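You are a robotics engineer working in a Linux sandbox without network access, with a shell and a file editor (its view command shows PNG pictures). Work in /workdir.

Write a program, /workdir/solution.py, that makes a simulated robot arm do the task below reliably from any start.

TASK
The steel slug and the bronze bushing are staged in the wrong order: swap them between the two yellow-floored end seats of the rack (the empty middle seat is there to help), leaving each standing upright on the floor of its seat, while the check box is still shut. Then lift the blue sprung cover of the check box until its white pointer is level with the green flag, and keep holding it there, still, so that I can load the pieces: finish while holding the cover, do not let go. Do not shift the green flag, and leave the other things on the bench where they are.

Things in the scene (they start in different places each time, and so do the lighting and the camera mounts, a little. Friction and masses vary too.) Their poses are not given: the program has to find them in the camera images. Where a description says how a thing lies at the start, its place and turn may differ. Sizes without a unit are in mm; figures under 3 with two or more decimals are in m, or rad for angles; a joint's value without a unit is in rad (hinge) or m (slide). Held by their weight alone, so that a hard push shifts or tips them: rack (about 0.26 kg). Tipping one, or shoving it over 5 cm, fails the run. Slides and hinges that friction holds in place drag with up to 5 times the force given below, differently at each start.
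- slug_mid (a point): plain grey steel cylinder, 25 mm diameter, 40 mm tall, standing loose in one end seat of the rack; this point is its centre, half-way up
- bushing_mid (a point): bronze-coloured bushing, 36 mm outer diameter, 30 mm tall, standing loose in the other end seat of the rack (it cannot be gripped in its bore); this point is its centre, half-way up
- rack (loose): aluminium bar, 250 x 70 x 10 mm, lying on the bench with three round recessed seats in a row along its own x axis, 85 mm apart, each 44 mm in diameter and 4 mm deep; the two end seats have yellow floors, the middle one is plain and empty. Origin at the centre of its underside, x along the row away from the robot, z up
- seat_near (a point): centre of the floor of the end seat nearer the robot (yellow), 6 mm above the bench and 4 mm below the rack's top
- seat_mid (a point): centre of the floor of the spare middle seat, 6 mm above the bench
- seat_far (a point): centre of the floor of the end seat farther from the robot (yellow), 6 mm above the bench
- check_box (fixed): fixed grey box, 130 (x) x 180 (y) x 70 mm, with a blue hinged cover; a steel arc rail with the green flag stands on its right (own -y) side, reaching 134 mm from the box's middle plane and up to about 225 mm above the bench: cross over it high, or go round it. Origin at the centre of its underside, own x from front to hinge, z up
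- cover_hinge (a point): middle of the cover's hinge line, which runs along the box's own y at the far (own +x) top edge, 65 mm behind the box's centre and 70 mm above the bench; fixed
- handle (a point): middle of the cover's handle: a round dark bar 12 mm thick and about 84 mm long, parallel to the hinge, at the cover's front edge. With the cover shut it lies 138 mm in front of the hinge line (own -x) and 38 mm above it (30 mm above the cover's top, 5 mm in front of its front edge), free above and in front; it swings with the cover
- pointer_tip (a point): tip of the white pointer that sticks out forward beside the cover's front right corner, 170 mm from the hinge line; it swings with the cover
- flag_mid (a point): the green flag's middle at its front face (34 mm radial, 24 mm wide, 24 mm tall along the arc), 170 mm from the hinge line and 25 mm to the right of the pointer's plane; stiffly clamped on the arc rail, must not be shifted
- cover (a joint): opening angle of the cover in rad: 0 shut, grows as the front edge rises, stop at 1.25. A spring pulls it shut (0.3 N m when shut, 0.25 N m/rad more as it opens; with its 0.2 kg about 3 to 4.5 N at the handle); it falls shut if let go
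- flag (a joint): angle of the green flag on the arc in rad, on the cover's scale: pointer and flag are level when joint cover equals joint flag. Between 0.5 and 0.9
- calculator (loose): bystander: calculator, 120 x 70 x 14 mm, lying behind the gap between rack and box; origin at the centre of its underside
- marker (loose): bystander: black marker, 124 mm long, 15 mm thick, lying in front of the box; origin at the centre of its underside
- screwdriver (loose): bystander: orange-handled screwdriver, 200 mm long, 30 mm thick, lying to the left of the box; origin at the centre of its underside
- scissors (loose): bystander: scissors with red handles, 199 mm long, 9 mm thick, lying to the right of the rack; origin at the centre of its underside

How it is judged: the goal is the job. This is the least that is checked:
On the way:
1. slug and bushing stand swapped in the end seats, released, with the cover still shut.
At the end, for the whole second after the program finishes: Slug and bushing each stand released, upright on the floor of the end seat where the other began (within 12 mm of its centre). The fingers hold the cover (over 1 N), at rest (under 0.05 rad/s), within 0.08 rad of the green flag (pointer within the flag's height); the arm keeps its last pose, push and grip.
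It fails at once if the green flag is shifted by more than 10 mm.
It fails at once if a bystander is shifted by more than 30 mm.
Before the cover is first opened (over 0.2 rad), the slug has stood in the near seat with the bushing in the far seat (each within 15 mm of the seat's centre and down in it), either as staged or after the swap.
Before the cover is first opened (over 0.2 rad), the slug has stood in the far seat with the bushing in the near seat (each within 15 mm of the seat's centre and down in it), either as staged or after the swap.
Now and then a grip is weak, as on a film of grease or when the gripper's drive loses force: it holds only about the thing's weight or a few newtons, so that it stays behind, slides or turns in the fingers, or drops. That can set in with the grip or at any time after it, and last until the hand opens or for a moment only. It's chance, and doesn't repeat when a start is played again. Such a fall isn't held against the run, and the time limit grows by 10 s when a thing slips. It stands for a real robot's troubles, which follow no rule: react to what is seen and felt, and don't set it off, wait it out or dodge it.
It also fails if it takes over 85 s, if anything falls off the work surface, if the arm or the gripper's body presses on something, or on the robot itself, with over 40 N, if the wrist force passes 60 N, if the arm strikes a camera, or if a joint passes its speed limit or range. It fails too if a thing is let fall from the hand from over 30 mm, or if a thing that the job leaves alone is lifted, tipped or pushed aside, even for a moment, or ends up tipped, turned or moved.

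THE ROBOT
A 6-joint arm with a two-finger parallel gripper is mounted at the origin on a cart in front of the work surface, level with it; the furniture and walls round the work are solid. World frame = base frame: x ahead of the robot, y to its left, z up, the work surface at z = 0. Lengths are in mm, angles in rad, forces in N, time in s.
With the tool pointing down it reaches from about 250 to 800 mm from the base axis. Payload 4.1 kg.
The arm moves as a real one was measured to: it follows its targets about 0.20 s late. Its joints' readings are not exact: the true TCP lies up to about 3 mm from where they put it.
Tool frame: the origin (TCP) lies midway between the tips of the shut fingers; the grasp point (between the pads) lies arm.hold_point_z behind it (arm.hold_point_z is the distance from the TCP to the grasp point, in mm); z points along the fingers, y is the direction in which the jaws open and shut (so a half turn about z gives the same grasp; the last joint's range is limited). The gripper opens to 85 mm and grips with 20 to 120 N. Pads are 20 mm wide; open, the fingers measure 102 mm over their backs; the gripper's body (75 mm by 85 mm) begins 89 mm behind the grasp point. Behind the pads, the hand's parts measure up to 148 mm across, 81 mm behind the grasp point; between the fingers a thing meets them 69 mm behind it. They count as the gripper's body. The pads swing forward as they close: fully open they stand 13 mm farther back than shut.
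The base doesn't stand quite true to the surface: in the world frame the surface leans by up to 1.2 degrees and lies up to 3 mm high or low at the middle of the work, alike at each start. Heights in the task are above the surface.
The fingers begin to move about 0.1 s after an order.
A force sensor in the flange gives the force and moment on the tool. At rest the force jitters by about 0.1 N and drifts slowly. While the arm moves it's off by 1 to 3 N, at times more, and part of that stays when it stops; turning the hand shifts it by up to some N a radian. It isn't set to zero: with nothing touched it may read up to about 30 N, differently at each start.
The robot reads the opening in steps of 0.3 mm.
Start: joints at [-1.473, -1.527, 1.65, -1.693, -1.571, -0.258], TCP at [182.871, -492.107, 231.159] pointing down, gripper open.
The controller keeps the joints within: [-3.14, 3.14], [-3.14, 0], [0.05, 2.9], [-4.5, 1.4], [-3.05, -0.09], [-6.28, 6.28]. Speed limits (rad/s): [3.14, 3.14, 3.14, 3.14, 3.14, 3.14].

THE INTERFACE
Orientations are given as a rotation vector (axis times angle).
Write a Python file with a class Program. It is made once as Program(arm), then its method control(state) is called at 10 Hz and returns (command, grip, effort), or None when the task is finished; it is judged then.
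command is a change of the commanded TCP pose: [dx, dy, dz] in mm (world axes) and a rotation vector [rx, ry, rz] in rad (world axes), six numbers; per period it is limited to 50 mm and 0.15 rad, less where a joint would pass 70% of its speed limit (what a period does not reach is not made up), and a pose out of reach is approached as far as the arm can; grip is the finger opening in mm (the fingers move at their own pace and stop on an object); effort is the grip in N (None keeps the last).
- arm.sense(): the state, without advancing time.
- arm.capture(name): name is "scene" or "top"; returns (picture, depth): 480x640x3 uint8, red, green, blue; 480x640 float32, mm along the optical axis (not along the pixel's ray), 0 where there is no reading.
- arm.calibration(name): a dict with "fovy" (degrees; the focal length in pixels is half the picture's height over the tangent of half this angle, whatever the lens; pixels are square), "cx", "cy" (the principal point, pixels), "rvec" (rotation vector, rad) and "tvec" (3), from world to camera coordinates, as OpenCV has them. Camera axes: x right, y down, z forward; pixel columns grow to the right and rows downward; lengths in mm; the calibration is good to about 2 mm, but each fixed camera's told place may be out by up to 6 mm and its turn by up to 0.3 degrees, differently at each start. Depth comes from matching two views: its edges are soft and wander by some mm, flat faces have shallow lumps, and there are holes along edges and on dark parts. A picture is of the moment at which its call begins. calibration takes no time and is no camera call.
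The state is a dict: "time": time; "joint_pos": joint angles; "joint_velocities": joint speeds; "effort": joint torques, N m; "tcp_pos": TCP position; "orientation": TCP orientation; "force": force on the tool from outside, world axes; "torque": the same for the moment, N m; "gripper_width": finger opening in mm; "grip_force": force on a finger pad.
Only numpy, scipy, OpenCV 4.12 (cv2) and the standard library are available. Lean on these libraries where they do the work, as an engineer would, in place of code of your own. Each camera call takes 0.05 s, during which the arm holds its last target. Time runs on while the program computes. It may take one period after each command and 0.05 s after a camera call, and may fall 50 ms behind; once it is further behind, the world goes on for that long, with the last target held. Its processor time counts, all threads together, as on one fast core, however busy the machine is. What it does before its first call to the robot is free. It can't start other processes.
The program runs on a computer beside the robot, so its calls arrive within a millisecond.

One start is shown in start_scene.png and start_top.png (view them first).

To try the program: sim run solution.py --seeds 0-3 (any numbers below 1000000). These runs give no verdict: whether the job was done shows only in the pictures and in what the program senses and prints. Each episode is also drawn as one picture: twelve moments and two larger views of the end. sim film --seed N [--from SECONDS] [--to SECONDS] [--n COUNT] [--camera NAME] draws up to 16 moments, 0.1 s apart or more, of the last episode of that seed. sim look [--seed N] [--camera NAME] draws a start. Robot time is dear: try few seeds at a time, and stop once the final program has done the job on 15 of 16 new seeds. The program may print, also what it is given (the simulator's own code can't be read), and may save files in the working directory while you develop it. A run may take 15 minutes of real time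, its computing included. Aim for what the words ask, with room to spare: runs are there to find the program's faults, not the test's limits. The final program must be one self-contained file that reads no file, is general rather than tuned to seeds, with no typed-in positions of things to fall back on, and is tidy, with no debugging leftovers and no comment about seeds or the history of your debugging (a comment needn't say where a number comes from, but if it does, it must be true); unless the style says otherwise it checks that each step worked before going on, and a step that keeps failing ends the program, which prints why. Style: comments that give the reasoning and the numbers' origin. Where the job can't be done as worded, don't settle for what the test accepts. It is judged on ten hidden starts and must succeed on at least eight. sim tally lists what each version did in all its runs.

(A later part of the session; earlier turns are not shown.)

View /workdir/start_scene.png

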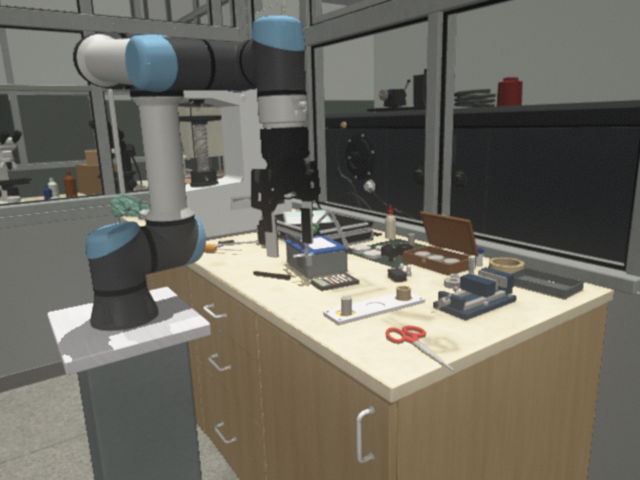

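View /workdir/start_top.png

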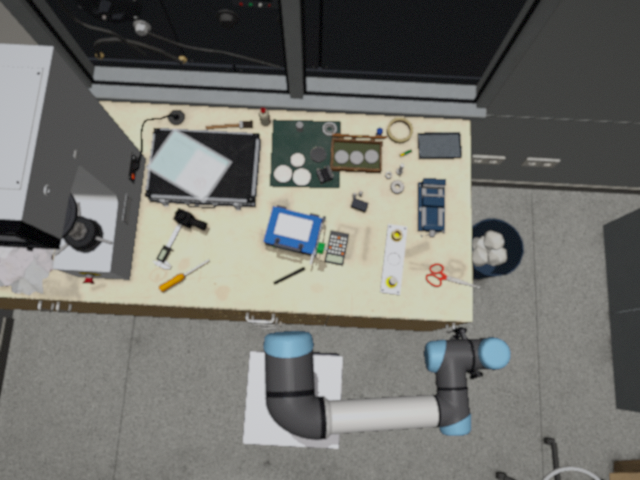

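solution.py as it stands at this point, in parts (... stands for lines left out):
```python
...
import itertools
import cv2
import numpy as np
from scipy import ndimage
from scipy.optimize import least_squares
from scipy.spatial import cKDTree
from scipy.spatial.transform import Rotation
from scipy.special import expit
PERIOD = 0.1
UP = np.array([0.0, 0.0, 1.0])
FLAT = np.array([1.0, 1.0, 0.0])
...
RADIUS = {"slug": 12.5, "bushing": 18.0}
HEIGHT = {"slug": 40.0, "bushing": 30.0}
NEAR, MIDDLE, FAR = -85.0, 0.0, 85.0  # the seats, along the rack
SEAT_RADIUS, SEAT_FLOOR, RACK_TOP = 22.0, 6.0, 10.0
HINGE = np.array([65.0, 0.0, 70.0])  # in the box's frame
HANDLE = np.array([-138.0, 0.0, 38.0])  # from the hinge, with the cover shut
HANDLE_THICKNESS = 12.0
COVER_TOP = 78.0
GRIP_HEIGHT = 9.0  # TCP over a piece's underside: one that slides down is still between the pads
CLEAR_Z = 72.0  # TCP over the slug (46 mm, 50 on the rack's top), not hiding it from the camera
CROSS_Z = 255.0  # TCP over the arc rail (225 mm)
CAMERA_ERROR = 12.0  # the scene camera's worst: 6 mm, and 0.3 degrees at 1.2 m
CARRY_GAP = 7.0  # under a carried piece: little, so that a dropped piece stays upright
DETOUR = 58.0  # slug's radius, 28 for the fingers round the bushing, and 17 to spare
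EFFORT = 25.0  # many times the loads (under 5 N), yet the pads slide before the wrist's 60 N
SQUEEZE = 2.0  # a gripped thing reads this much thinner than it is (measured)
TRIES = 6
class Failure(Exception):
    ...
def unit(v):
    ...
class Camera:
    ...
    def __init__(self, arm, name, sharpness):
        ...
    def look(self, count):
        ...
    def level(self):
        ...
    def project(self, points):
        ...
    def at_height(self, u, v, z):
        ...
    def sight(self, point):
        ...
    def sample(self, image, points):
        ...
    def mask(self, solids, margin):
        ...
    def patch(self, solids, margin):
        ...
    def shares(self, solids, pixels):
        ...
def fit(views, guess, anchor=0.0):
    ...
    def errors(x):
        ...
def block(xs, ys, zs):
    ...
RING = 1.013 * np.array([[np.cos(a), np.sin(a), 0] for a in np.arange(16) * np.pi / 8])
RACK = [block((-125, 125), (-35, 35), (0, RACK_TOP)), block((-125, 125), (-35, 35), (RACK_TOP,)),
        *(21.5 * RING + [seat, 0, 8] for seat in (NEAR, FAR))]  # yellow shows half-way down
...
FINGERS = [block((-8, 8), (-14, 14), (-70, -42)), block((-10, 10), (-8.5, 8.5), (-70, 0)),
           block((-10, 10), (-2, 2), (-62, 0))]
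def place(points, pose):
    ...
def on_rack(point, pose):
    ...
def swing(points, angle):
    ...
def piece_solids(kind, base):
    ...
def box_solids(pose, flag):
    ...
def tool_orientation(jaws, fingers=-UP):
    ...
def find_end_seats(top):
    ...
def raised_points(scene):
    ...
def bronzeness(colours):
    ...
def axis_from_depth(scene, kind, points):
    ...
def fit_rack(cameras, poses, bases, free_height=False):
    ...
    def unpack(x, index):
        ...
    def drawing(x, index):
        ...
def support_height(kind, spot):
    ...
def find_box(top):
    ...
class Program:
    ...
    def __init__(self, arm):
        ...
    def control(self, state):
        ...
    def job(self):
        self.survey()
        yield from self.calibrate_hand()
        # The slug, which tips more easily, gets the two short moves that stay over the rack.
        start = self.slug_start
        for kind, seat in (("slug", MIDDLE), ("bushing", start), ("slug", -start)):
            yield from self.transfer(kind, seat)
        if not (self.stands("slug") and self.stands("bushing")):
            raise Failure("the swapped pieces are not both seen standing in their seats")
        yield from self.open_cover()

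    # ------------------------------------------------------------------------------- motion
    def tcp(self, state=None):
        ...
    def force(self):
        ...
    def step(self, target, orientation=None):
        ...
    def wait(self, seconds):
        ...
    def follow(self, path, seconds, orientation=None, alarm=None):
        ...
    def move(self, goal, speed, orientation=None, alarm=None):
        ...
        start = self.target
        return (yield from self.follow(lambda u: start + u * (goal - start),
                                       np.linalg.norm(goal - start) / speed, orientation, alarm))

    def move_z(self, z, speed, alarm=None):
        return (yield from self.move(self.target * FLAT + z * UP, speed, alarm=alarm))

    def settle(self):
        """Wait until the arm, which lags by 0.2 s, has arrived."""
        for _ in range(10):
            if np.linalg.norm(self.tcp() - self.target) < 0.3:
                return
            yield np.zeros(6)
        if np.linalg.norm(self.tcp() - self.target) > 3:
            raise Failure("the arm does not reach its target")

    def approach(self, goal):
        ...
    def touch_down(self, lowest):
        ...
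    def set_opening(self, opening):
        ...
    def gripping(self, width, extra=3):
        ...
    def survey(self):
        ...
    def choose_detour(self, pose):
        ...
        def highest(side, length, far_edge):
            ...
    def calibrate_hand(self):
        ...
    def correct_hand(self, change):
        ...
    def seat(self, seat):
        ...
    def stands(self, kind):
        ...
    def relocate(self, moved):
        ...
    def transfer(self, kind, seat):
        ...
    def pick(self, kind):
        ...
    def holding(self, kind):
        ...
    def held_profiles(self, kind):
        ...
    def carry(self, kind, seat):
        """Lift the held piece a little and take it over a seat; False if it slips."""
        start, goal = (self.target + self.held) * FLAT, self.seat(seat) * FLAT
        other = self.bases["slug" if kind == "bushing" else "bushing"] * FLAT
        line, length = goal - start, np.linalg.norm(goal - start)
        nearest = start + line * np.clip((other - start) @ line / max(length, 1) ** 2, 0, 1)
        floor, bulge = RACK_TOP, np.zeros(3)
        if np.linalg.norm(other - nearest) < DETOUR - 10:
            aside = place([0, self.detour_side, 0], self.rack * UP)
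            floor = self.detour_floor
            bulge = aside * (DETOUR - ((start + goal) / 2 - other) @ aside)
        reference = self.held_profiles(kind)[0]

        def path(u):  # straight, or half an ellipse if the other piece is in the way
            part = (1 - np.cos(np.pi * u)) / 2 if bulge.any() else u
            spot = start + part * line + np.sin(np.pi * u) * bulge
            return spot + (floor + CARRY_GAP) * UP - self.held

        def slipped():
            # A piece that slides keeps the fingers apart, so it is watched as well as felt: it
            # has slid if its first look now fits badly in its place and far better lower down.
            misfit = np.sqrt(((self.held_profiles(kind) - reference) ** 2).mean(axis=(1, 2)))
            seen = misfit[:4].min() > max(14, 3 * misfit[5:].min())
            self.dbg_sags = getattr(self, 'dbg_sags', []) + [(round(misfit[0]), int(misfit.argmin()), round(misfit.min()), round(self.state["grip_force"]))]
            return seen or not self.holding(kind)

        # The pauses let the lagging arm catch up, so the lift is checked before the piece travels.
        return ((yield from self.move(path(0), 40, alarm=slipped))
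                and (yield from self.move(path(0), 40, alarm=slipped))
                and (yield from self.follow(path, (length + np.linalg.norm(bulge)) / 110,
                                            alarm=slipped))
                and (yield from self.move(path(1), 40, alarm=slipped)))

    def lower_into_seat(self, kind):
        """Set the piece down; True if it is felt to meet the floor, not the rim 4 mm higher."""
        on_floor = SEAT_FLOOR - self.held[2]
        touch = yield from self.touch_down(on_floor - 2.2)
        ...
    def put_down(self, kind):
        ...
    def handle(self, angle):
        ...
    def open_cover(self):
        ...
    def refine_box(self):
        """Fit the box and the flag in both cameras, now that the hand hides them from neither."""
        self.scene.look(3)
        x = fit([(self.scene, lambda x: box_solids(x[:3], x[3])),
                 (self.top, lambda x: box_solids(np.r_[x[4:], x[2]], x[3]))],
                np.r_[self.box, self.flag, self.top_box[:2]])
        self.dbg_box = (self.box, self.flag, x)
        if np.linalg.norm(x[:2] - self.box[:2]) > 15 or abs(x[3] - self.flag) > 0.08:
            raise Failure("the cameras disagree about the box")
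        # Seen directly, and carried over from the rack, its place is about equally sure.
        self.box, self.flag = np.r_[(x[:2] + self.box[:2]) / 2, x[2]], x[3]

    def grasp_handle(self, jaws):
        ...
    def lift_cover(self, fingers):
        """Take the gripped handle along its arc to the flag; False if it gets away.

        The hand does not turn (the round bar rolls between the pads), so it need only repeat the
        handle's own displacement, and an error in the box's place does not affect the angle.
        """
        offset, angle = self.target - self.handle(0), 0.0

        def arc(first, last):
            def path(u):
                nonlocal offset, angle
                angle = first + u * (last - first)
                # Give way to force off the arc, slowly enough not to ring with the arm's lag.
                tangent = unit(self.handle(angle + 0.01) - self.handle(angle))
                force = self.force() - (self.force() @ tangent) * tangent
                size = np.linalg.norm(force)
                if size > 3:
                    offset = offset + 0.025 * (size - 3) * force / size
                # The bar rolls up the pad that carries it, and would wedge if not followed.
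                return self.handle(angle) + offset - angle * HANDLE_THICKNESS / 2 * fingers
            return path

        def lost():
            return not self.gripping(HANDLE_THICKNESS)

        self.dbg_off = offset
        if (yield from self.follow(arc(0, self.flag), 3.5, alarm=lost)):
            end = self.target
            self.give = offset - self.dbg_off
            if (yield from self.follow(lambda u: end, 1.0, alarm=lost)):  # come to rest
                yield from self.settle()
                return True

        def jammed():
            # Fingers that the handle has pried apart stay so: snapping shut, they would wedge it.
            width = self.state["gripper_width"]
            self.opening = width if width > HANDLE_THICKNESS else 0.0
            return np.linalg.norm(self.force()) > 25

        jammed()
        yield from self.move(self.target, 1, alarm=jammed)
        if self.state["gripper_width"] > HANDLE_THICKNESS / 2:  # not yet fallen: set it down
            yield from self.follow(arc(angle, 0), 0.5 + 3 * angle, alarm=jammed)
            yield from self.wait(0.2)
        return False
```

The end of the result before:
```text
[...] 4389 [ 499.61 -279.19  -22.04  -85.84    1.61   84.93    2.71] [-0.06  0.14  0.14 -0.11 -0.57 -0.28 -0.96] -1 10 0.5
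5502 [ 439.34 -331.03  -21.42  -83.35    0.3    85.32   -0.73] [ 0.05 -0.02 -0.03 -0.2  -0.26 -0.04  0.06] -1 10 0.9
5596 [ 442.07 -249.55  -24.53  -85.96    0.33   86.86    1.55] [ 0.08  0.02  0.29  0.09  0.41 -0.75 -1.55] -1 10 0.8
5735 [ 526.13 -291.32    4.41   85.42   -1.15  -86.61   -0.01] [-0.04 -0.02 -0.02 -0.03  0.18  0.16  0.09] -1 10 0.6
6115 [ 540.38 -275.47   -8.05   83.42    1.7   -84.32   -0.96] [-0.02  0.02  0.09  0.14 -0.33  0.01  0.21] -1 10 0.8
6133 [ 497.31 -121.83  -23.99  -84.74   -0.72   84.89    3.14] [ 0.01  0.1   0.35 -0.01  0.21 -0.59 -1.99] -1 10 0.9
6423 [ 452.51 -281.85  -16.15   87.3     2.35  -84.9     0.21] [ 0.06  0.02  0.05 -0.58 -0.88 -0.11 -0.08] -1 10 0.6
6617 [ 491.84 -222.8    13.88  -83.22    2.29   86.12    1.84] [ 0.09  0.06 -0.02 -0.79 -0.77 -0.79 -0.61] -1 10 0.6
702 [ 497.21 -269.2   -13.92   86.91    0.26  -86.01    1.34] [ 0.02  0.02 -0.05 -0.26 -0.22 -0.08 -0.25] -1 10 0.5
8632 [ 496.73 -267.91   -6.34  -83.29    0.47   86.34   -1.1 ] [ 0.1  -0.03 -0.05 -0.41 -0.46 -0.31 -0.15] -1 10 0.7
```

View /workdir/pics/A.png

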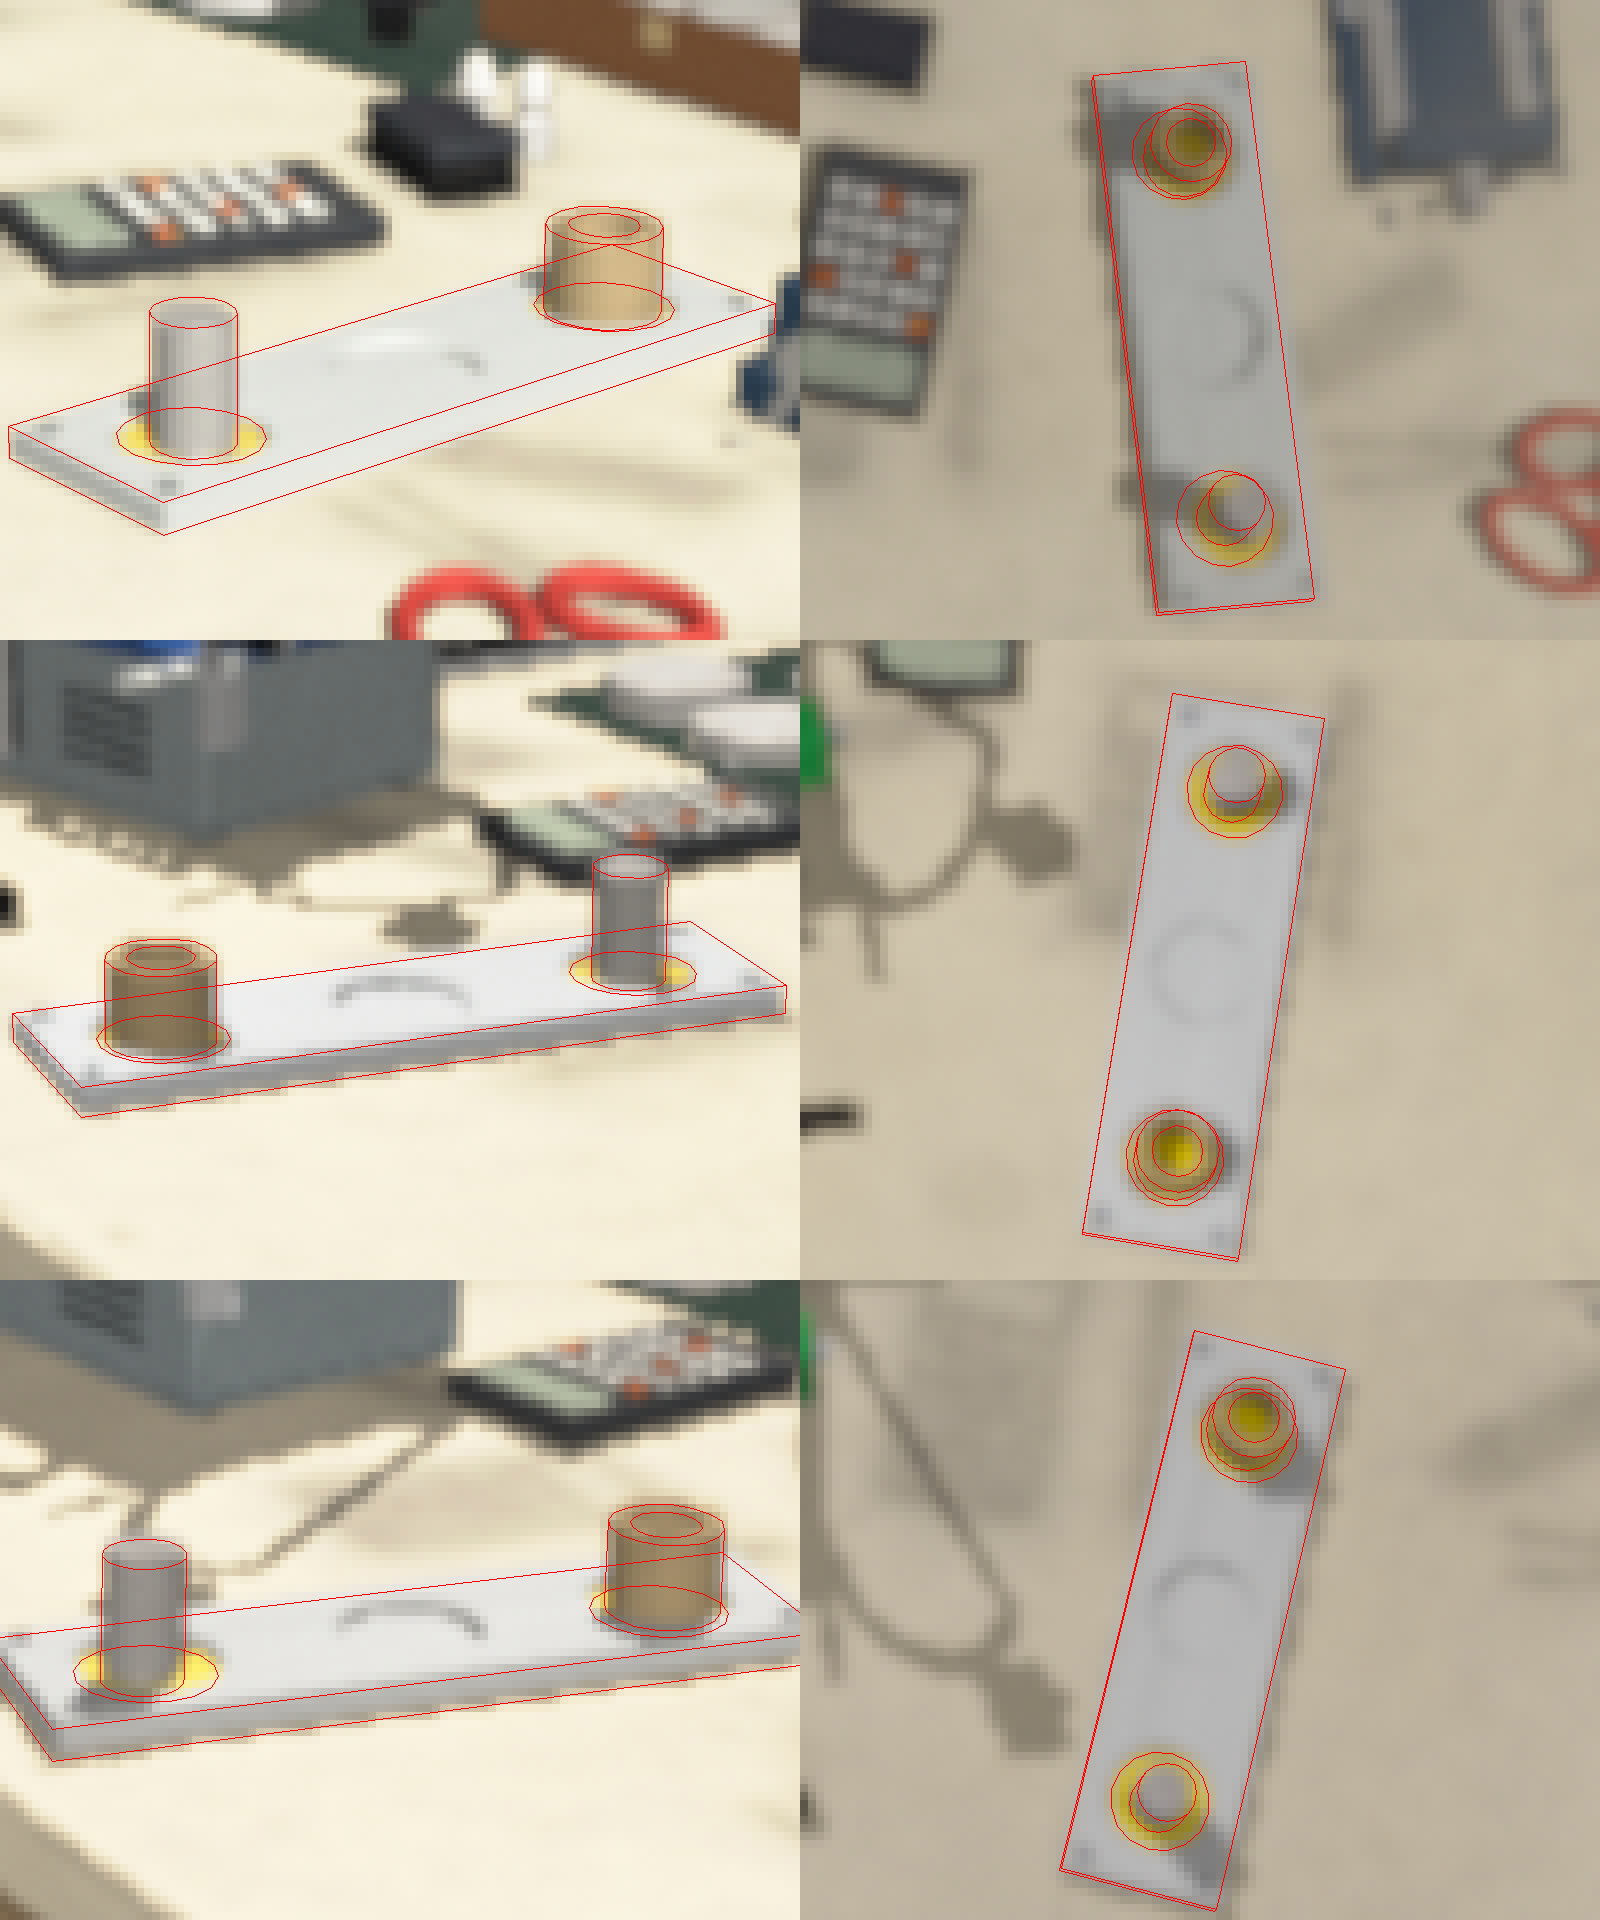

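```bash
cd /workdir; python3 - <<'E'
s=open('solution.py').read()
s=''.join(l for l in s.splitlines(True) if 'dbg_' not in l)
def rep(a,b):
    global s
    assert a in s,a
    s=s.replace(a,b)
rep('''    def settle(self):''','''    def hold(self, seconds, alarm):
        """Stay put while the lagging arm catches up; False if alarm() is raised."""
        target = self.target
        return (yield from self.follow(lambda u: target, seconds, alarm=alarm))

    def settle(self):''')
rep('''        # The pauses let the lagging arm catch up, so the lift is checked before the piece travels.
        return ((yield from self.move(path(0), 40, alarm=slipped))
                and (yield from self.move(path(0), 40, alarm=slipped))
                and (yield from self.follow(path, (length + np.linalg.norm(bulge)) / 110,
                                            alarm=slipped))
                and (yield from self.move(path(1), 40, alarm=slipped)))''','''        seconds = (length + np.linalg.norm(bulge)) / 110
        return ((yield from self.move(path(0), 40, alarm=slipped))
                and (yield from self.hold(0.3, slipped))  # check the lift before travelling
                and (yield from self.follow(path, seconds, alarm=slipped))
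                and (yield from self.hold(0.3, slipped)))''')
rep('''            end = self.target
            if (yield from self.follow(lambda u: end, 1.0, alarm=lost)):  # come to rest
''','''            if (yield from self.hold(1.0, lost)):
''')
rep("yield from self.move(self.target, 1, alarm=jammed)","yield from self.hold(0.3, jammed)")
rep('''        if np.linalg.norm(x[:2] - self.box[:2]) > 15 or abs(x[3] - self.flag) > 0.08:
            raise Failure("the cameras disagree about the box")
        # Seen directly, and carried over from the rack, its place is about equally sure.
        self.box, self.flag = np.r_[(x[:2] + self.box[:2]) / 2, x[2]], x[3]
''','''        # The scene camera sees the box against clutter; if its fit strays, the top view stands.
        if np.linalg.norm(x[:2] - self.box[:2]) < 12 and abs(x[3] - self.flag) < 0.05:
            self.box, self.flag = np.r_[(x[:2] + self.box[:2]) / 2, x[2]], x[3]
''')
rep('''"""Fit the box and the flag in both cameras, now that the hand hides them from neither."""''','''"""Fit the box and the flag to the first top view and a new, unhidden, scene view."""''')
rep('''        yield from self.open_cover()
''','''        yield from self.open_cover()
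        print(f"Pieces swapped; holding the cover at the flag ({self.flag:.2f} rad)")
''')
open('solution.py','w').write(s)
E
awk 'length>100{print FILENAME": "FNR}' solution.py; sed -n '18,50p;195,700p' solution.py
```

```text
solution.py: 545
solution.py: 664
solution.py: 734
solution.py: 738

PERIOD = 0.1
UP = np.array([0.0, 0.0, 1.0])
FLAT = np.array([1.0, 1.0, 0.0])

# Sizes from the task's description. Heights are above the bench.
RADIUS = {"slug": 12.5, "bushing": 18.0}
HEIGHT = {"slug": 40.0, "bushing": 30.0}
NEAR, MIDDLE, FAR = -85.0, 0.0, 85.0  # the seats, along the rack
SEAT_RADIUS, SEAT_FLOOR, RACK_TOP = 22.0, 6.0, 10.0
HINGE = np.array([65.0, 0.0, 70.0])  # in the box's frame
HANDLE = np.array([-138.0, 0.0, 38.0])  # from the hinge, with the cover shut
HANDLE_THICKNESS = 12.0
COVER_TOP = 78.0

GRIP_HEIGHT = 9.0  # TCP over a piece's underside: one that slides down is still between the pads
CLEAR_Z = 72.0  # TCP over the slug (46 mm, 50 on the rack's top), not hiding it from the camera
CROSS_Z = 255.0  # TCP over the arc rail (225 mm)
CAMERA_ERROR = 12.0  # the scene camera's worst: 6 mm, and 0.3 degrees at 1.2 m
CARRY_GAP = 7.0  # under a carried piece: little, so that a dropped piece stays upright
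DETOUR = 58.0  # slug's radius, 28 for the fingers round the bushing, and 17 to spare
EFFORT = 25.0  # many times the loads (under 5 N), yet the pads slide before the wrist's 60 N
SQUEEZE = 2.0  # a gripped thing reads this much thinner than it is (measured)
TRIES = 6


class Failure(Exception):
    """A step cannot be done; the message says why."""


def unit(v):
    return v / np.linalg.norm(v)

def place(points, pose):
    """From the frame of a thing lying on the bench at pose (x, y, yaw) to the bench frame."""
    c, s = np.cos(pose[2]), np.sin(pose[2])
    return np.asarray(points) @ [[c, s, 0], [-s, c, 0], [0, 0, 1]] + [pose[0], pose[1], 0]


def on_rack(point, pose):
    """The inverse of place, for the rack at pose."""
    return place(point - pose * FLAT, (0, 0, -pose[2]))


def swing(points, angle):
    """From the cover's frame (origin on the hinge) to the box's, with the cover open by angle."""
    c, s = np.cos(angle), np.sin(angle)
    return np.asarray(points) @ [[c, 0, -s], [0, 1, 0], [s, 0, c]] + HINGE


def piece_solids(kind, base):
    """Side, top and bore of an upright piece."""
    ring, top = RADIUS[kind] * RING, base + HEIGHT[kind] * UP
    if kind == "slug":
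        return [np.vstack([base + ring, top + ring]), top + ring]
    foot = base + 2 * UP  # in a seat, the rim hides this much of it from the scene camera
    return [np.vstack([foot + ring, top + ring]), top + ring, top + 11 * RING]


def box_solids(pose, flag):
    """Body, cover, label, handle and flag; the label and the flag's y are measured in pictures."""
    solids = [block((-65, 65), (-90, 90), (0, 70)),
              swing(block((-133, 0), (-90, 90), (0, 8)), 0),
              swing(block((-96, -16), (-62, 62), (8.5,)), 0),
              swing(HANDLE + block((-5, 5), (-42, 42), (-5, 5)), 0),
              swing(block((-170, -136), (-124, -100), (-12, 12)), flag)]
    return [place(solid, pose) for solid in solids]


def tool_orientation(jaws, fingers=-UP):
    """The tool's orientation for given directions of the jaws' travel and of the fingers."""
    return Rotation.from_matrix(np.c_[np.cross(jaws, fingers), jaws, fingers])


# ------------------------------------------------------------------------------- perception

def find_end_seats(top):
    """The most yellow pair of spots a rack's length apart, near one first."""
    yellow = (top.image[..., :2].min(axis=2) - top.image[..., 2]) / (top.image.max(axis=2) + 20)
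    yellow = cv2.GaussianBlur(np.maximum(yellow, 0), (0, 0), 2.5)
    height = cv2.medianBlur(np.ascontiguousarray(top.cloud[..., 2]), 5)
    reach = np.hypot(top.cloud[..., 0], top.cloud[..., 1])
    peaks = yellow == cv2.dilate(yellow, np.ones((13, 13)))
    v, u = np.nonzero(peaks & (reach > 250) & (reach < 800) & (height > 0) & (height < 55))
    spots = top.at_height(u, v, RACK_TOP)
    pairs = []
    for i, j in itertools.combinations(np.argsort(-yellow[v, u])[:25], 2):
        between = (v[i] + v[j]) // 2, (u[i] + u[j]) // 2
        if abs(np.linalg.norm(spots[i] - spots[j]) - (FAR - NEAR)) < 18 and height[between] < 25:
            pairs.append((min(yellow[v[i], u[i]], yellow[v[j], u[j]]) - yellow[between], i, j))
    if not pairs:
        raise Failure("the rack's yellow seats are not to be seen")
    return sorted(spots[list(max(pairs)[1:])], key=np.linalg.norm)


def raised_points(scene):
    """Mask of what the scene camera sees at the height of the pieces' sides."""
    return scene.valid & (scene.cloud[..., 2] > 17) & (scene.cloud[..., 2] < 52)


def bronzeness(colours):
    """About 0.1 for steel and 0.33 for bronze."""
    return (colours[..., 0] - colours[..., 2]) / (colours[..., 0] + 1)


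def axis_from_depth(scene, kind, points):
    """Where an upright piece's axis meets the bench, from depth readings of its near side."""
    middle = np.median(points, axis=0) * FLAT
    return middle + 0.8 * RADIUS[kind] * scene.sight(middle)[0]


def fit_rack(cameras, poses, bases, free_height=False):
    """Refine the rack's pose for each camera, and the pieces' bases as the first one has them.

    The cameras disagree on where the rack is, but share its yaw and the pieces' places on it.
    """
    kinds = sorted(bases, key=lambda kind: -np.linalg.norm(bases[kind] - cameras[0].eye))
    local = np.array([on_rack(bases[kind], poses[0]) for kind in kinds])
    axes = 3 if free_height else 2

    def unpack(x, index):
        pose = np.r_[x[1 + 2 * index:3 + 2 * index], x[0]]
        spots = np.c_[x[-2 * axes:].reshape(2, axes), local[:, axes:]]
        return pose, dict(zip(kinds, place(spots, pose)))

    def drawing(x, index):
        pose, spots = unpack(x, index)
        return ([place(solid, pose) for solid in RACK]
                + [solid for kind in kinds for solid in piece_solids(kind, spots[kind])])

    guess = np.r_[poses[0][2], np.array(poses)[:, :2].ravel(), local[:, :axes].ravel()]
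    # Too weak to matter against clear edges, the anchor holds a piece that flat light washes out.
    anchor = np.r_[np.zeros(1 + 2 * len(cameras)), np.full(2 * axes, 35.0)]
    views = [(camera, lambda x, i=i: drawing(x, i)) for i, camera in enumerate(cameras)]
    x = fit(views, guess, anchor)
    return [unpack(x, i)[0] for i in range(len(cameras))], unpack(x, 0)[1]


def support_height(kind, spot):
    """The height of what a piece stands on, from its place in the rack's frame."""
    off_seat = min(np.hypot(spot[0] - seat, spot[1]) for seat in (NEAR, MIDDLE, FAR))
    off_edge = max(abs(spot[0]) - 125, abs(spot[1]) - 35)
    if off_edge > 0:  # on the bench, or leaning on the rack's edge
        return 0.0 if off_edge > RADIUS[kind] - 2 else RACK_TOP / 2
    if off_seat > SEAT_RADIUS:
        return RACK_TOP
    if off_seat < SEAT_RADIUS - RADIUS[kind] + 0.5:
        return SEAT_FLOOR
    return (SEAT_FLOOR + RACK_TOP) / 2  # leaning on a seat's rim


def find_box(top):
    """The box's pose and the flag's angle, as the top camera has them."""
    red, _, blue = np.moveaxis(top.image, 2, 0)
    mask = (blue - red > 0.2 * blue + 10) & (abs(top.cloud[..., 2] - COVER_TOP) < 14)
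    mask &= np.hypot(top.cloud[..., 0], top.cloud[..., 1]) < 800
    count, labels, stats, _ = cv2.connectedComponentsWithStats(mask.astype(np.uint8))
    for label in sorted(range(1, count), key=lambda k: -stats[k, cv2.CC_STAT_AREA])[:5]:
        v, u = np.nonzero(labels == label)
        outline = top.at_height(u, v, COVER_TOP)[:, :2].astype(np.float32)
        centre, size, turn = cv2.minAreaRect(outline)
        if abs(min(size) - 133) < 20 and abs(max(size) - 180) < 20:
            break
    else:
        raise Failure("the blue cover is not to be seen")
    yaw = np.radians(turn + 90 * (size[0] > size[1]))  # along the short side ...
    pose = np.r_[centre, (yaw + np.pi / 2) % np.pi - np.pi / 2]  # ... and away from the robot

    green = top.image[..., 1] - top.image[..., [0, 2]].max(axis=2)
    angles = np.linspace(0.4, 1.0, 61)
    arc = np.array([place(swing(block((-163, -153, -143), (-118, -112, -106), (-6, 6)), a), pose)
                    for a in angles])
    scores = top.sample(green, arc).mean(axis=1)
    if scores.max() < 15:
        raise Failure("the green flag is not to be seen")
    x = fit([(top, lambda x: box_solids(x[:3], x[3]))], np.r_[pose, angles[scores.argmax()]])
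    return x[:3], x[3]


# ---------------------------------------------------------------------------------- program

class Program:
    """The steps are generators that yield one TCP command per control period."""

    def __init__(self, arm):
        self.arm = arm
        self.scene = Camera(arm, "scene", sharpness=3.0)
        self.top = Camera(arm, "top", sharpness=2.2)
        self.hand_eye = np.zeros(3)  # where the scene camera sees the TCP, less where it is told
        self.opening = 85.0
        self.steps = self.job()

    def control(self, state):
        self.state = state
        try:
            command = next(self.steps, None)
        except Failure as failure:
            print(f"Stopped at {state['time']:.1f} s: {failure}")
            return None
        return None if command is None else (command, self.opening, EFFORT)

    def job(self):
        self.survey()
        yield from self.calibrate_hand()
        # The slug, which tips more easily, gets the two short moves that stay over the rack.
        start = self.slug_start
        for kind, seat in (("slug", MIDDLE), ("bushing", start), ("slug", -start)):
            yield from self.transfer(kind, seat)
        if not (self.stands("slug") and self.stands("bushing")):
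            raise Failure("the swapped pieces are not both seen standing in their seats")
        yield from self.open_cover()
        print(f"Pieces swapped; holding the cover at the flag ({self.flag:.2f} rad)")

    # ------------------------------------------------------------------------------- motion

    def tcp(self, state=None):
        """The measured TCP, in the bench frame."""
        world = (state or self.state)["tcp_pos"]
        return self.scene.tilt.inv().apply(world - self.scene.origin) + self.hand_eye

    def force(self):
        """Force on the tool since self.tare was taken, in the bench frame."""
        return self.scene.tilt.inv().apply(self.state["force"] - self.tare)

    def step(self, target, orientation=None):
        """The command that takes the commanded pose to the given one."""
        orientation = self.orientation if orientation is None else orientation
        change = [target - self.target, (orientation * self.orientation.inv()).as_rotvec()]
        self.target, self.orientation = np.array(target), orientation
        return self.scene.tilt.apply(change).ravel()

    def wait(self, seconds):
        for _ in range(round(seconds / PERIOD)):
            yield np.zeros(6)

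    def follow(self, path, seconds, orientation=None, alarm=None):
        """Run along path(0..1), easing in and out; stop and return False if alarm() is raised."""
        first = self.orientation
        turn = np.zeros(3) if orientation is None else (orientation * first.inv()).as_rotvec()
        # At most 0.8 rad/s on average: the peak, 1.5 times that, is inside 0.15 rad a period.
        count = int(np.ceil(max(seconds, np.linalg.norm(turn) / 0.8, 0.3) / PERIOD))
        for t in np.arange(1, count + 1) / count:
            u = t * t * (3 - 2 * t)
            yield self.step(path(u), Rotation.from_rotvec(u * turn) * first)
            if alarm and alarm():
                yield self.step(self.tcp())
                return False
        return True

    def move(self, goal, speed, orientation=None, alarm=None):
        """A straight move; a mean speed over 330 mm/s would pass the 50 mm allowed a period."""
        start = self.target
        return (yield from self.follow(lambda u: start + u * (goal - start),
                                       np.linalg.norm(goal - start) / speed, orientation, alarm))

    def move_z(self, z, speed, alarm=None):
        return (yield from self.move(self.target * FLAT + z * UP, speed, alarm=alarm))

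    def hold(self, seconds, alarm):
        """Stay put while the lagging arm catches up; False if alarm() is raised."""
        target = self.target
        return (yield from self.follow(lambda u: target, seconds, alarm=alarm))

    def settle(self):
        """Wait until the arm, which lags by 0.2 s, has arrived."""
        for _ in range(10):
            if np.linalg.norm(self.tcp() - self.target) < 0.3:
                return
            yield np.zeros(6)
        if np.linalg.norm(self.tcp() - self.target) > 3:
            raise Failure("the arm does not reach its target")

    def approach(self, goal):
        """Bring the open fingers round a thing; False if they meet something on the way."""
        self.tare = self.state["force"]
        # Moving, the force reading is off by some N; 10 N is a real touch.
        clear = yield from self.move(goal, 70, alarm=lambda: np.linalg.norm(self.force()) > 10)
        if clear:
            yield from self.settle()
        return clear

    def touch_down(self, lowest):
        """Creep down until something is touched or the TCP is at lowest; return the TCP's height.

        At 7 mm/s the arm's lag adds about 1.5 mm of push, which is taken back.
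        """
        self.tare = self.state["force"]
        while self.force()[2] < 4 and self.tcp()[2] > lowest:
            if self.target[2] < self.tcp()[2] - 5:
                raise Failure("the arm does not follow downward")
            yield self.step(self.target - 0.7 * UP)
        touch = self.tcp()[2]
        yield self.step(self.target * FLAT + touch * UP)
        return touch

    def set_opening(self, opening):
        """Move the fingers at 60 mm/s, slower than their own pace, so as not to knock things."""
        self.opening = self.state["gripper_width"]
        while self.opening != opening:
            self.opening = float(np.clip(opening, self.opening - 6, self.opening + 6))
            yield np.zeros(6)

    def gripping(self, width, extra=3):
        """Whether the fingers press firmly on a thing of this width (or up to extra more).

        A sound grip read 23 N or more in trials, and one that let a piece slide 19 N or less.
        """
        excess = self.state["gripper_width"] + SQUEEZE - width
        return -3 < excess < extra and self.state["grip_force"] > 0.8 * EFFORT

    # --------------------------------------------------------------------------- first look

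    def survey(self):
        """Find the rack, the pieces and the box while the parked arm hides none from above."""
        scene, top = self.scene, self.top
        for camera in (scene, top):
            camera.look(6)
            camera.level()
        self.target = self.park = self.tcp()
        self.orientation = scene.tilt.inv() * Rotation.from_rotvec(self.state["orientation"])

        near, far = find_end_seats(top)
        raised = raised_points(scene)
        # Within 36 mm: a piece's radius plus the worst disagreement of the two cameras.
        masks = [raised & (np.linalg.norm(scene.cloud[..., :2] - seat[:2], axis=2) < 36)
                 for seat in (near, far)]
        if min(mask.sum() for mask in masks) < 25:
            raise Failure("an end seat of the rack is empty")
        tints = [np.median(bronzeness(scene.image[mask])) for mask in masks]
        self.tint_divide = np.mean(tints)
        self.slug_start = NEAR if tints[0] < tints[1] else FAR
        kinds = ("slug", "bushing") if self.slug_start == NEAR else ("bushing", "slug")
        axes = [axis_from_depth(scene, kind, scene.cloud[mask]) for kind, mask in zip(kinds, masks)]
        yaw = np.arctan2(*(far - near)[1::-1])
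        guesses = [np.r_[np.mean(ends, axis=0)[:2], yaw] for ends in (axes, (near, far))]
        bases = {kind: place([seat, 0, SEAT_FLOOR], guesses[0])
                 for kind, seat in zip(kinds, (NEAR, FAR))}
        (self.rack, top_rack), self.bases = fit_rack([scene, top], guesses, bases)
        if not (self.stands("slug") and self.stands("bushing")):
            raise Failure("the pieces are not seen standing in the end seats")

        self.top_offset = self.rack - top_rack  # from the top camera's frame to the bench frame
        self.top_box, self.flag = find_box(top)
        pieces = [solid for item in self.bases.items() for solid in piece_solids(*item)]
        self.clutter = cKDTree(scene.cloud[raised & (scene.mask(pieces, 3) == 0)])
        self.choose_detour(top_rack)

    def choose_detour(self, pose):
        """Choose the side on which the bushing goes round the slug, and how high."""
        heights = cv2.medianBlur(np.where(self.top.valid, self.top.cloud[..., 2], 0), 5)

        def highest(side, length, far_edge):
            strip = np.mgrid[-length:length:4, 48:far_edge:4, :1][..., 0].transpose(1, 2, 0)
            return self.top.sample(heights, place(strip * [1, side, 1], pose)).max()

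        # The piece and the fingers sweep a low strip; the hand, from 80 mm up, a wider one.
        needs = {side: max(RACK_TOP, highest(side, 85, DETOUR + 35), highest(side, 120, 140) - 70)
                 for side in (-1, 1)}
        facing = np.sign(on_rack(self.scene.eye, self.rack)[1])
        # The side facing the camera keeps the bushing in view, so it wins a near tie.
        self.detour_side = min(needs, key=lambda side: needs[side] - 1.5 * (side == facing))
        self.detour_floor = needs[self.detour_side]

    def calibrate_hand(self):
        """Show the shut fingers to the scene camera over the empty seat, to learn its error."""
        scene, spot = self.scene, self.seat(MIDDLE) * FLAT
        along, across = scene.sight(spot)
        # The jaws close across the line of sight. That is the direction the camera measures
        # best, and the only one in which closing moves a piece; also the piece stays in view.
        jaws = across * np.sign(across @ self.orientation.apply([0, 1, 0]))
        self.opening = 0.0
        yield from self.move(spot + 130 * UP, 300, tool_orientation(jaws))
        yield from self.move_z(RACK_TOP + 2 * CAMERA_ERROR, 150)
        yield from self.settle()
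        scene.look(6)

        told = self.tcp()
        offsets = (scene.cloud[scene.valid] - told) @ np.c_[along, across, UP]
        near = offsets[(abs(offsets[:, :2]) < 30).all(axis=1) & (abs(offsets[:, 2] - 20) < 32)]
        if len(near) < 30:
            raise Failure("the scene camera does not see the fingers")
        shapes = [self.orientation.apply(solid) + told for solid in FINGERS]
        guess = [np.median(near[:, 1]), np.percentile(near[:, 2], 2) - 1]
        side, rise = fit([(scene, lambda x: [s + x[0] * across + x[1] * UP for s in shapes])], guess)
        # The picture gives the error across the line of sight; depth on the near face, along it.
        face = near[(abs(near[:, 1] - side) < 4) & (near[:, 2] > rise + 10)]
        farther = np.median(face[:, 0]) + 10  # the fingers are 20 mm wide
        self.correct_hand(side * across + farther * along)

        # The fingertips are hard to see against their shadow, so the height is taken by touch.
        yield from self.move(spot + (SEAT_FLOOR + CAMERA_ERROR) * UP, 60)
        yield from self.wait(0.2)
        touch = yield from self.touch_down(SEAT_FLOOR - CAMERA_ERROR)
        if touch <= SEAT_FLOOR - CAMERA_ERROR:
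            raise Failure("the fingers do not find the floor of the middle seat")
        self.correct_hand((SEAT_FLOOR - touch) * UP)

    def correct_hand(self, change):
        self.hand_eye, self.target = self.hand_eye + change, self.target + change
        if not np.linalg.norm(self.hand_eye) < 20:
            raise Failure("the scene camera and the arm disagree by more than they can")

    # --------------------------------------------------------------------------------- swap

    def seat(self, seat):
        return place([seat, 0, SEAT_FLOOR], self.rack)

    def stands(self, kind):
        """Whether the scene camera's depth shows a piece's side, up to its top, where expected."""
        scene, base = self.scene, self.bases[kind]
        along, across = scene.sight(base)
        heights = np.linspace(8, HEIGHT[kind] - 4, 8)[:, None, None]
        side = base - RADIUS[kind] * along + heights * UP + np.linspace(-5, 5, 5)[:, None] * across
        u, v = np.rint(scene.project(side)).astype(int).transpose(2, 0, 1)
        return np.mean(np.linalg.norm(scene.cloud[v, u] - side, axis=2) < 13) > 0.7

    def relocate(self, moved):
        """Park the arm and find the rack and the pieces anew, with both cameras.

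        The scene camera alone would confuse a higher piece with a farther one.
        """
        scene = self.scene
        yield from self.move(self.park, 300)
        yield from self.settle()
        scene.look(4)
        self.top.look(3)
        mask = raised_points(scene)
        mask &= np.linalg.norm(scene.cloud[..., :2] - self.rack[:2], axis=2) < 190
        points = scene.cloud[mask]
        bronze = bronzeness(scene.image[mask]) > self.tint_divide
        new = self.clutter.query(points)[0] > 6
        by_depth = {}
        for kind, own in (("slug", points[new & ~bronze]), ("bushing", points[new & bronze])):
            groups = cKDTree(own[:, :2]).query_ball_point(own[:, :2], RADIUS[kind] + 3)
            side = own[max(groups, key=len, default=[])]
            if len(side) < 20:
                raise Failure(f"the {kind} is not to be seen standing near the rack")
            by_depth[kind] = axis_from_depth(scene, kind, side) + SEAT_FLOOR * UP

        cameras, poses = [scene, self.top], [self.rack, self.rack - self.top_offset]
        poses, loose = fit_rack(cameras, poses, by_depth, free_height=True)
        rough = {kind: (by_depth[kind] + loose[kind]) / 2 for kind in loose}
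        for kind, base in rough.items():
            base[2] = support_height(kind, on_rack(base, poses[0]))
        (self.rack, _), resting = fit_rack(cameras, poses, rough)
        for kind in resting:
            # Each estimate has its own weakness: lumps in depth, shadows, a wrong support.
            base = np.median([by_depth[kind], loose[kind], resting[kind]], axis=0)
            base[2] = resting[kind][2]
            if kind == moved or np.linalg.norm(base - self.bases[kind]) > 6:
                self.bases[kind] = base
            if not self.stands(kind):
                raise Failure(f"the {kind} has fallen over")

    def transfer(self, kind, seat):
        """Move a piece to a seat, taking it up again from wherever a slip has left it."""
        for _ in range(TRIES):
            known = arrived = False  # whether the hand alone can vouch for the piece's place
            if (yield from self.pick(kind)):
                start = self.target
                if (yield from self.carry(kind, seat)):
                    known = arrived = yield from self.lower_into_seat(kind)
                else:
                    print(f"The {kind} slipped")
                    yield from self.put_down(kind)
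                    known = np.linalg.norm((self.target - start) * FLAT) < 1
                if arrived:
                    self.bases[kind] = self.seat(seat)
            yield from self.set_opening(2 * RADIUS[kind] + 20)
            yield from self.wait(0.2)
            yield from self.move_z(CLEAR_Z, 100)
            yield from self.wait(0.2)
            self.scene.look(3)
            if not (known and self.stands(kind)):
                yield from self.relocate(kind)
                # Well inside the play of the seat (9.5 and 4 mm), so surely not on its rim.
                offset = self.bases[kind] - self.seat(seat)
                arrived = (abs(offset[2]) < 1
                           and np.linalg.norm(offset) < 0.7 * (SEAT_RADIUS - RADIUS[kind]))
            if arrived:
                return
        raise Failure(f"the {kind} did not reach its seat in {TRIES} tries")

    def pick(self, kind):
        """Grip a piece low down, with the fingertips 5 mm over the rack."""
        base = self.bases[kind]
        if self.target[2] < CLEAR_Z:
            yield from self.move_z(CLEAR_Z, 120)
        self.opening = 2 * RADIUS[kind] + 24
        over = base * FLAT + CLEAR_Z * UP
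        yield from self.move(over, 160 + 0.2 * np.linalg.norm(over - self.target))
        yield from self.wait(0.2)
        height = max(base[2], SEAT_FLOOR) + GRIP_HEIGHT
        if not (yield from self.approach(base * FLAT + height * UP)):
            return False
        yield from self.set_opening(2 * RADIUS[kind] - 2 * SQUEEZE)
        self.opening = 0.0
        yield from self.wait(0.4)
        self.held = base - self.target  # from the TCP to the middle of the piece's underside
        return self.state["gripper_width"] > RADIUS[kind]

    def holding(self, kind):
        """A piece taken from a seat's rim stays askew in the fingers, and reads up to 8 mm wider."""
        return self.gripping(2 * RADIUS[kind], extra=8)

    def held_profiles(self, kind):
        """Colours up the middle of the held piece, supposing it has slid down 0, 1, ... 17 mm."""
        base = self.tcp(self.arm.sense()) + self.held
        picture = self.arm.capture("scene")[0]
        across = self.scene.sight(base)[1]
        line = base + np.arange(-17, HEIGHT[kind] + 3)[:, None, None] * UP
        colours = self.scene.sample(picture, line + np.array([-4, 0, 4])[:, None] * across)
        windows = np.lib.stride_tricks.sliding_window_view
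        return windows(colours.mean(axis=1), int(HEIGHT[kind]) + 3, axis=0)[::-1]

    def carry(self, kind, seat):
        """Lift the held piece a little and take it over a seat; False if it slips."""
        start, goal = (self.target + self.held) * FLAT, self.seat(seat) * FLAT
        other = self.bases["slug" if kind == "bushing" else "bushing"] * FLAT
        line, length = goal - start, np.linalg.norm(goal - start)
        nearest = start + line * np.clip((other - start) @ line / max(length, 1) ** 2, 0, 1)
        floor, bulge = RACK_TOP, np.zeros(3)
        if np.linalg.norm(other - nearest) < DETOUR - 10:
            aside = place([0, self.detour_side, 0], self.rack * UP)
            floor = self.detour_floor
            bulge = aside * (DETOUR - ((start + goal) / 2 - other) @ aside)
        reference = self.held_profiles(kind)[0]

        def path(u):  # straight, or half an ellipse if the other piece is in the way
            part = (1 - np.cos(np.pi * u)) / 2 if bulge.any() else u
            spot = start + part * line + np.sin(np.pi * u) * bulge
            return spot + (floor + CARRY_GAP) * UP - self.held

        def slipped():
            # A piece that slides keeps the fingers apart, so it is watched as well as felt: it
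            # has slid if its first look now fits badly in its place and far better lower down.
            misfit = np.sqrt(((self.held_profiles(kind) - reference) ** 2).mean(axis=(1, 2)))
            seen = misfit[:4].min() > max(14, 3 * misfit[5:].min())
            return seen or not self.holding(kind)
```

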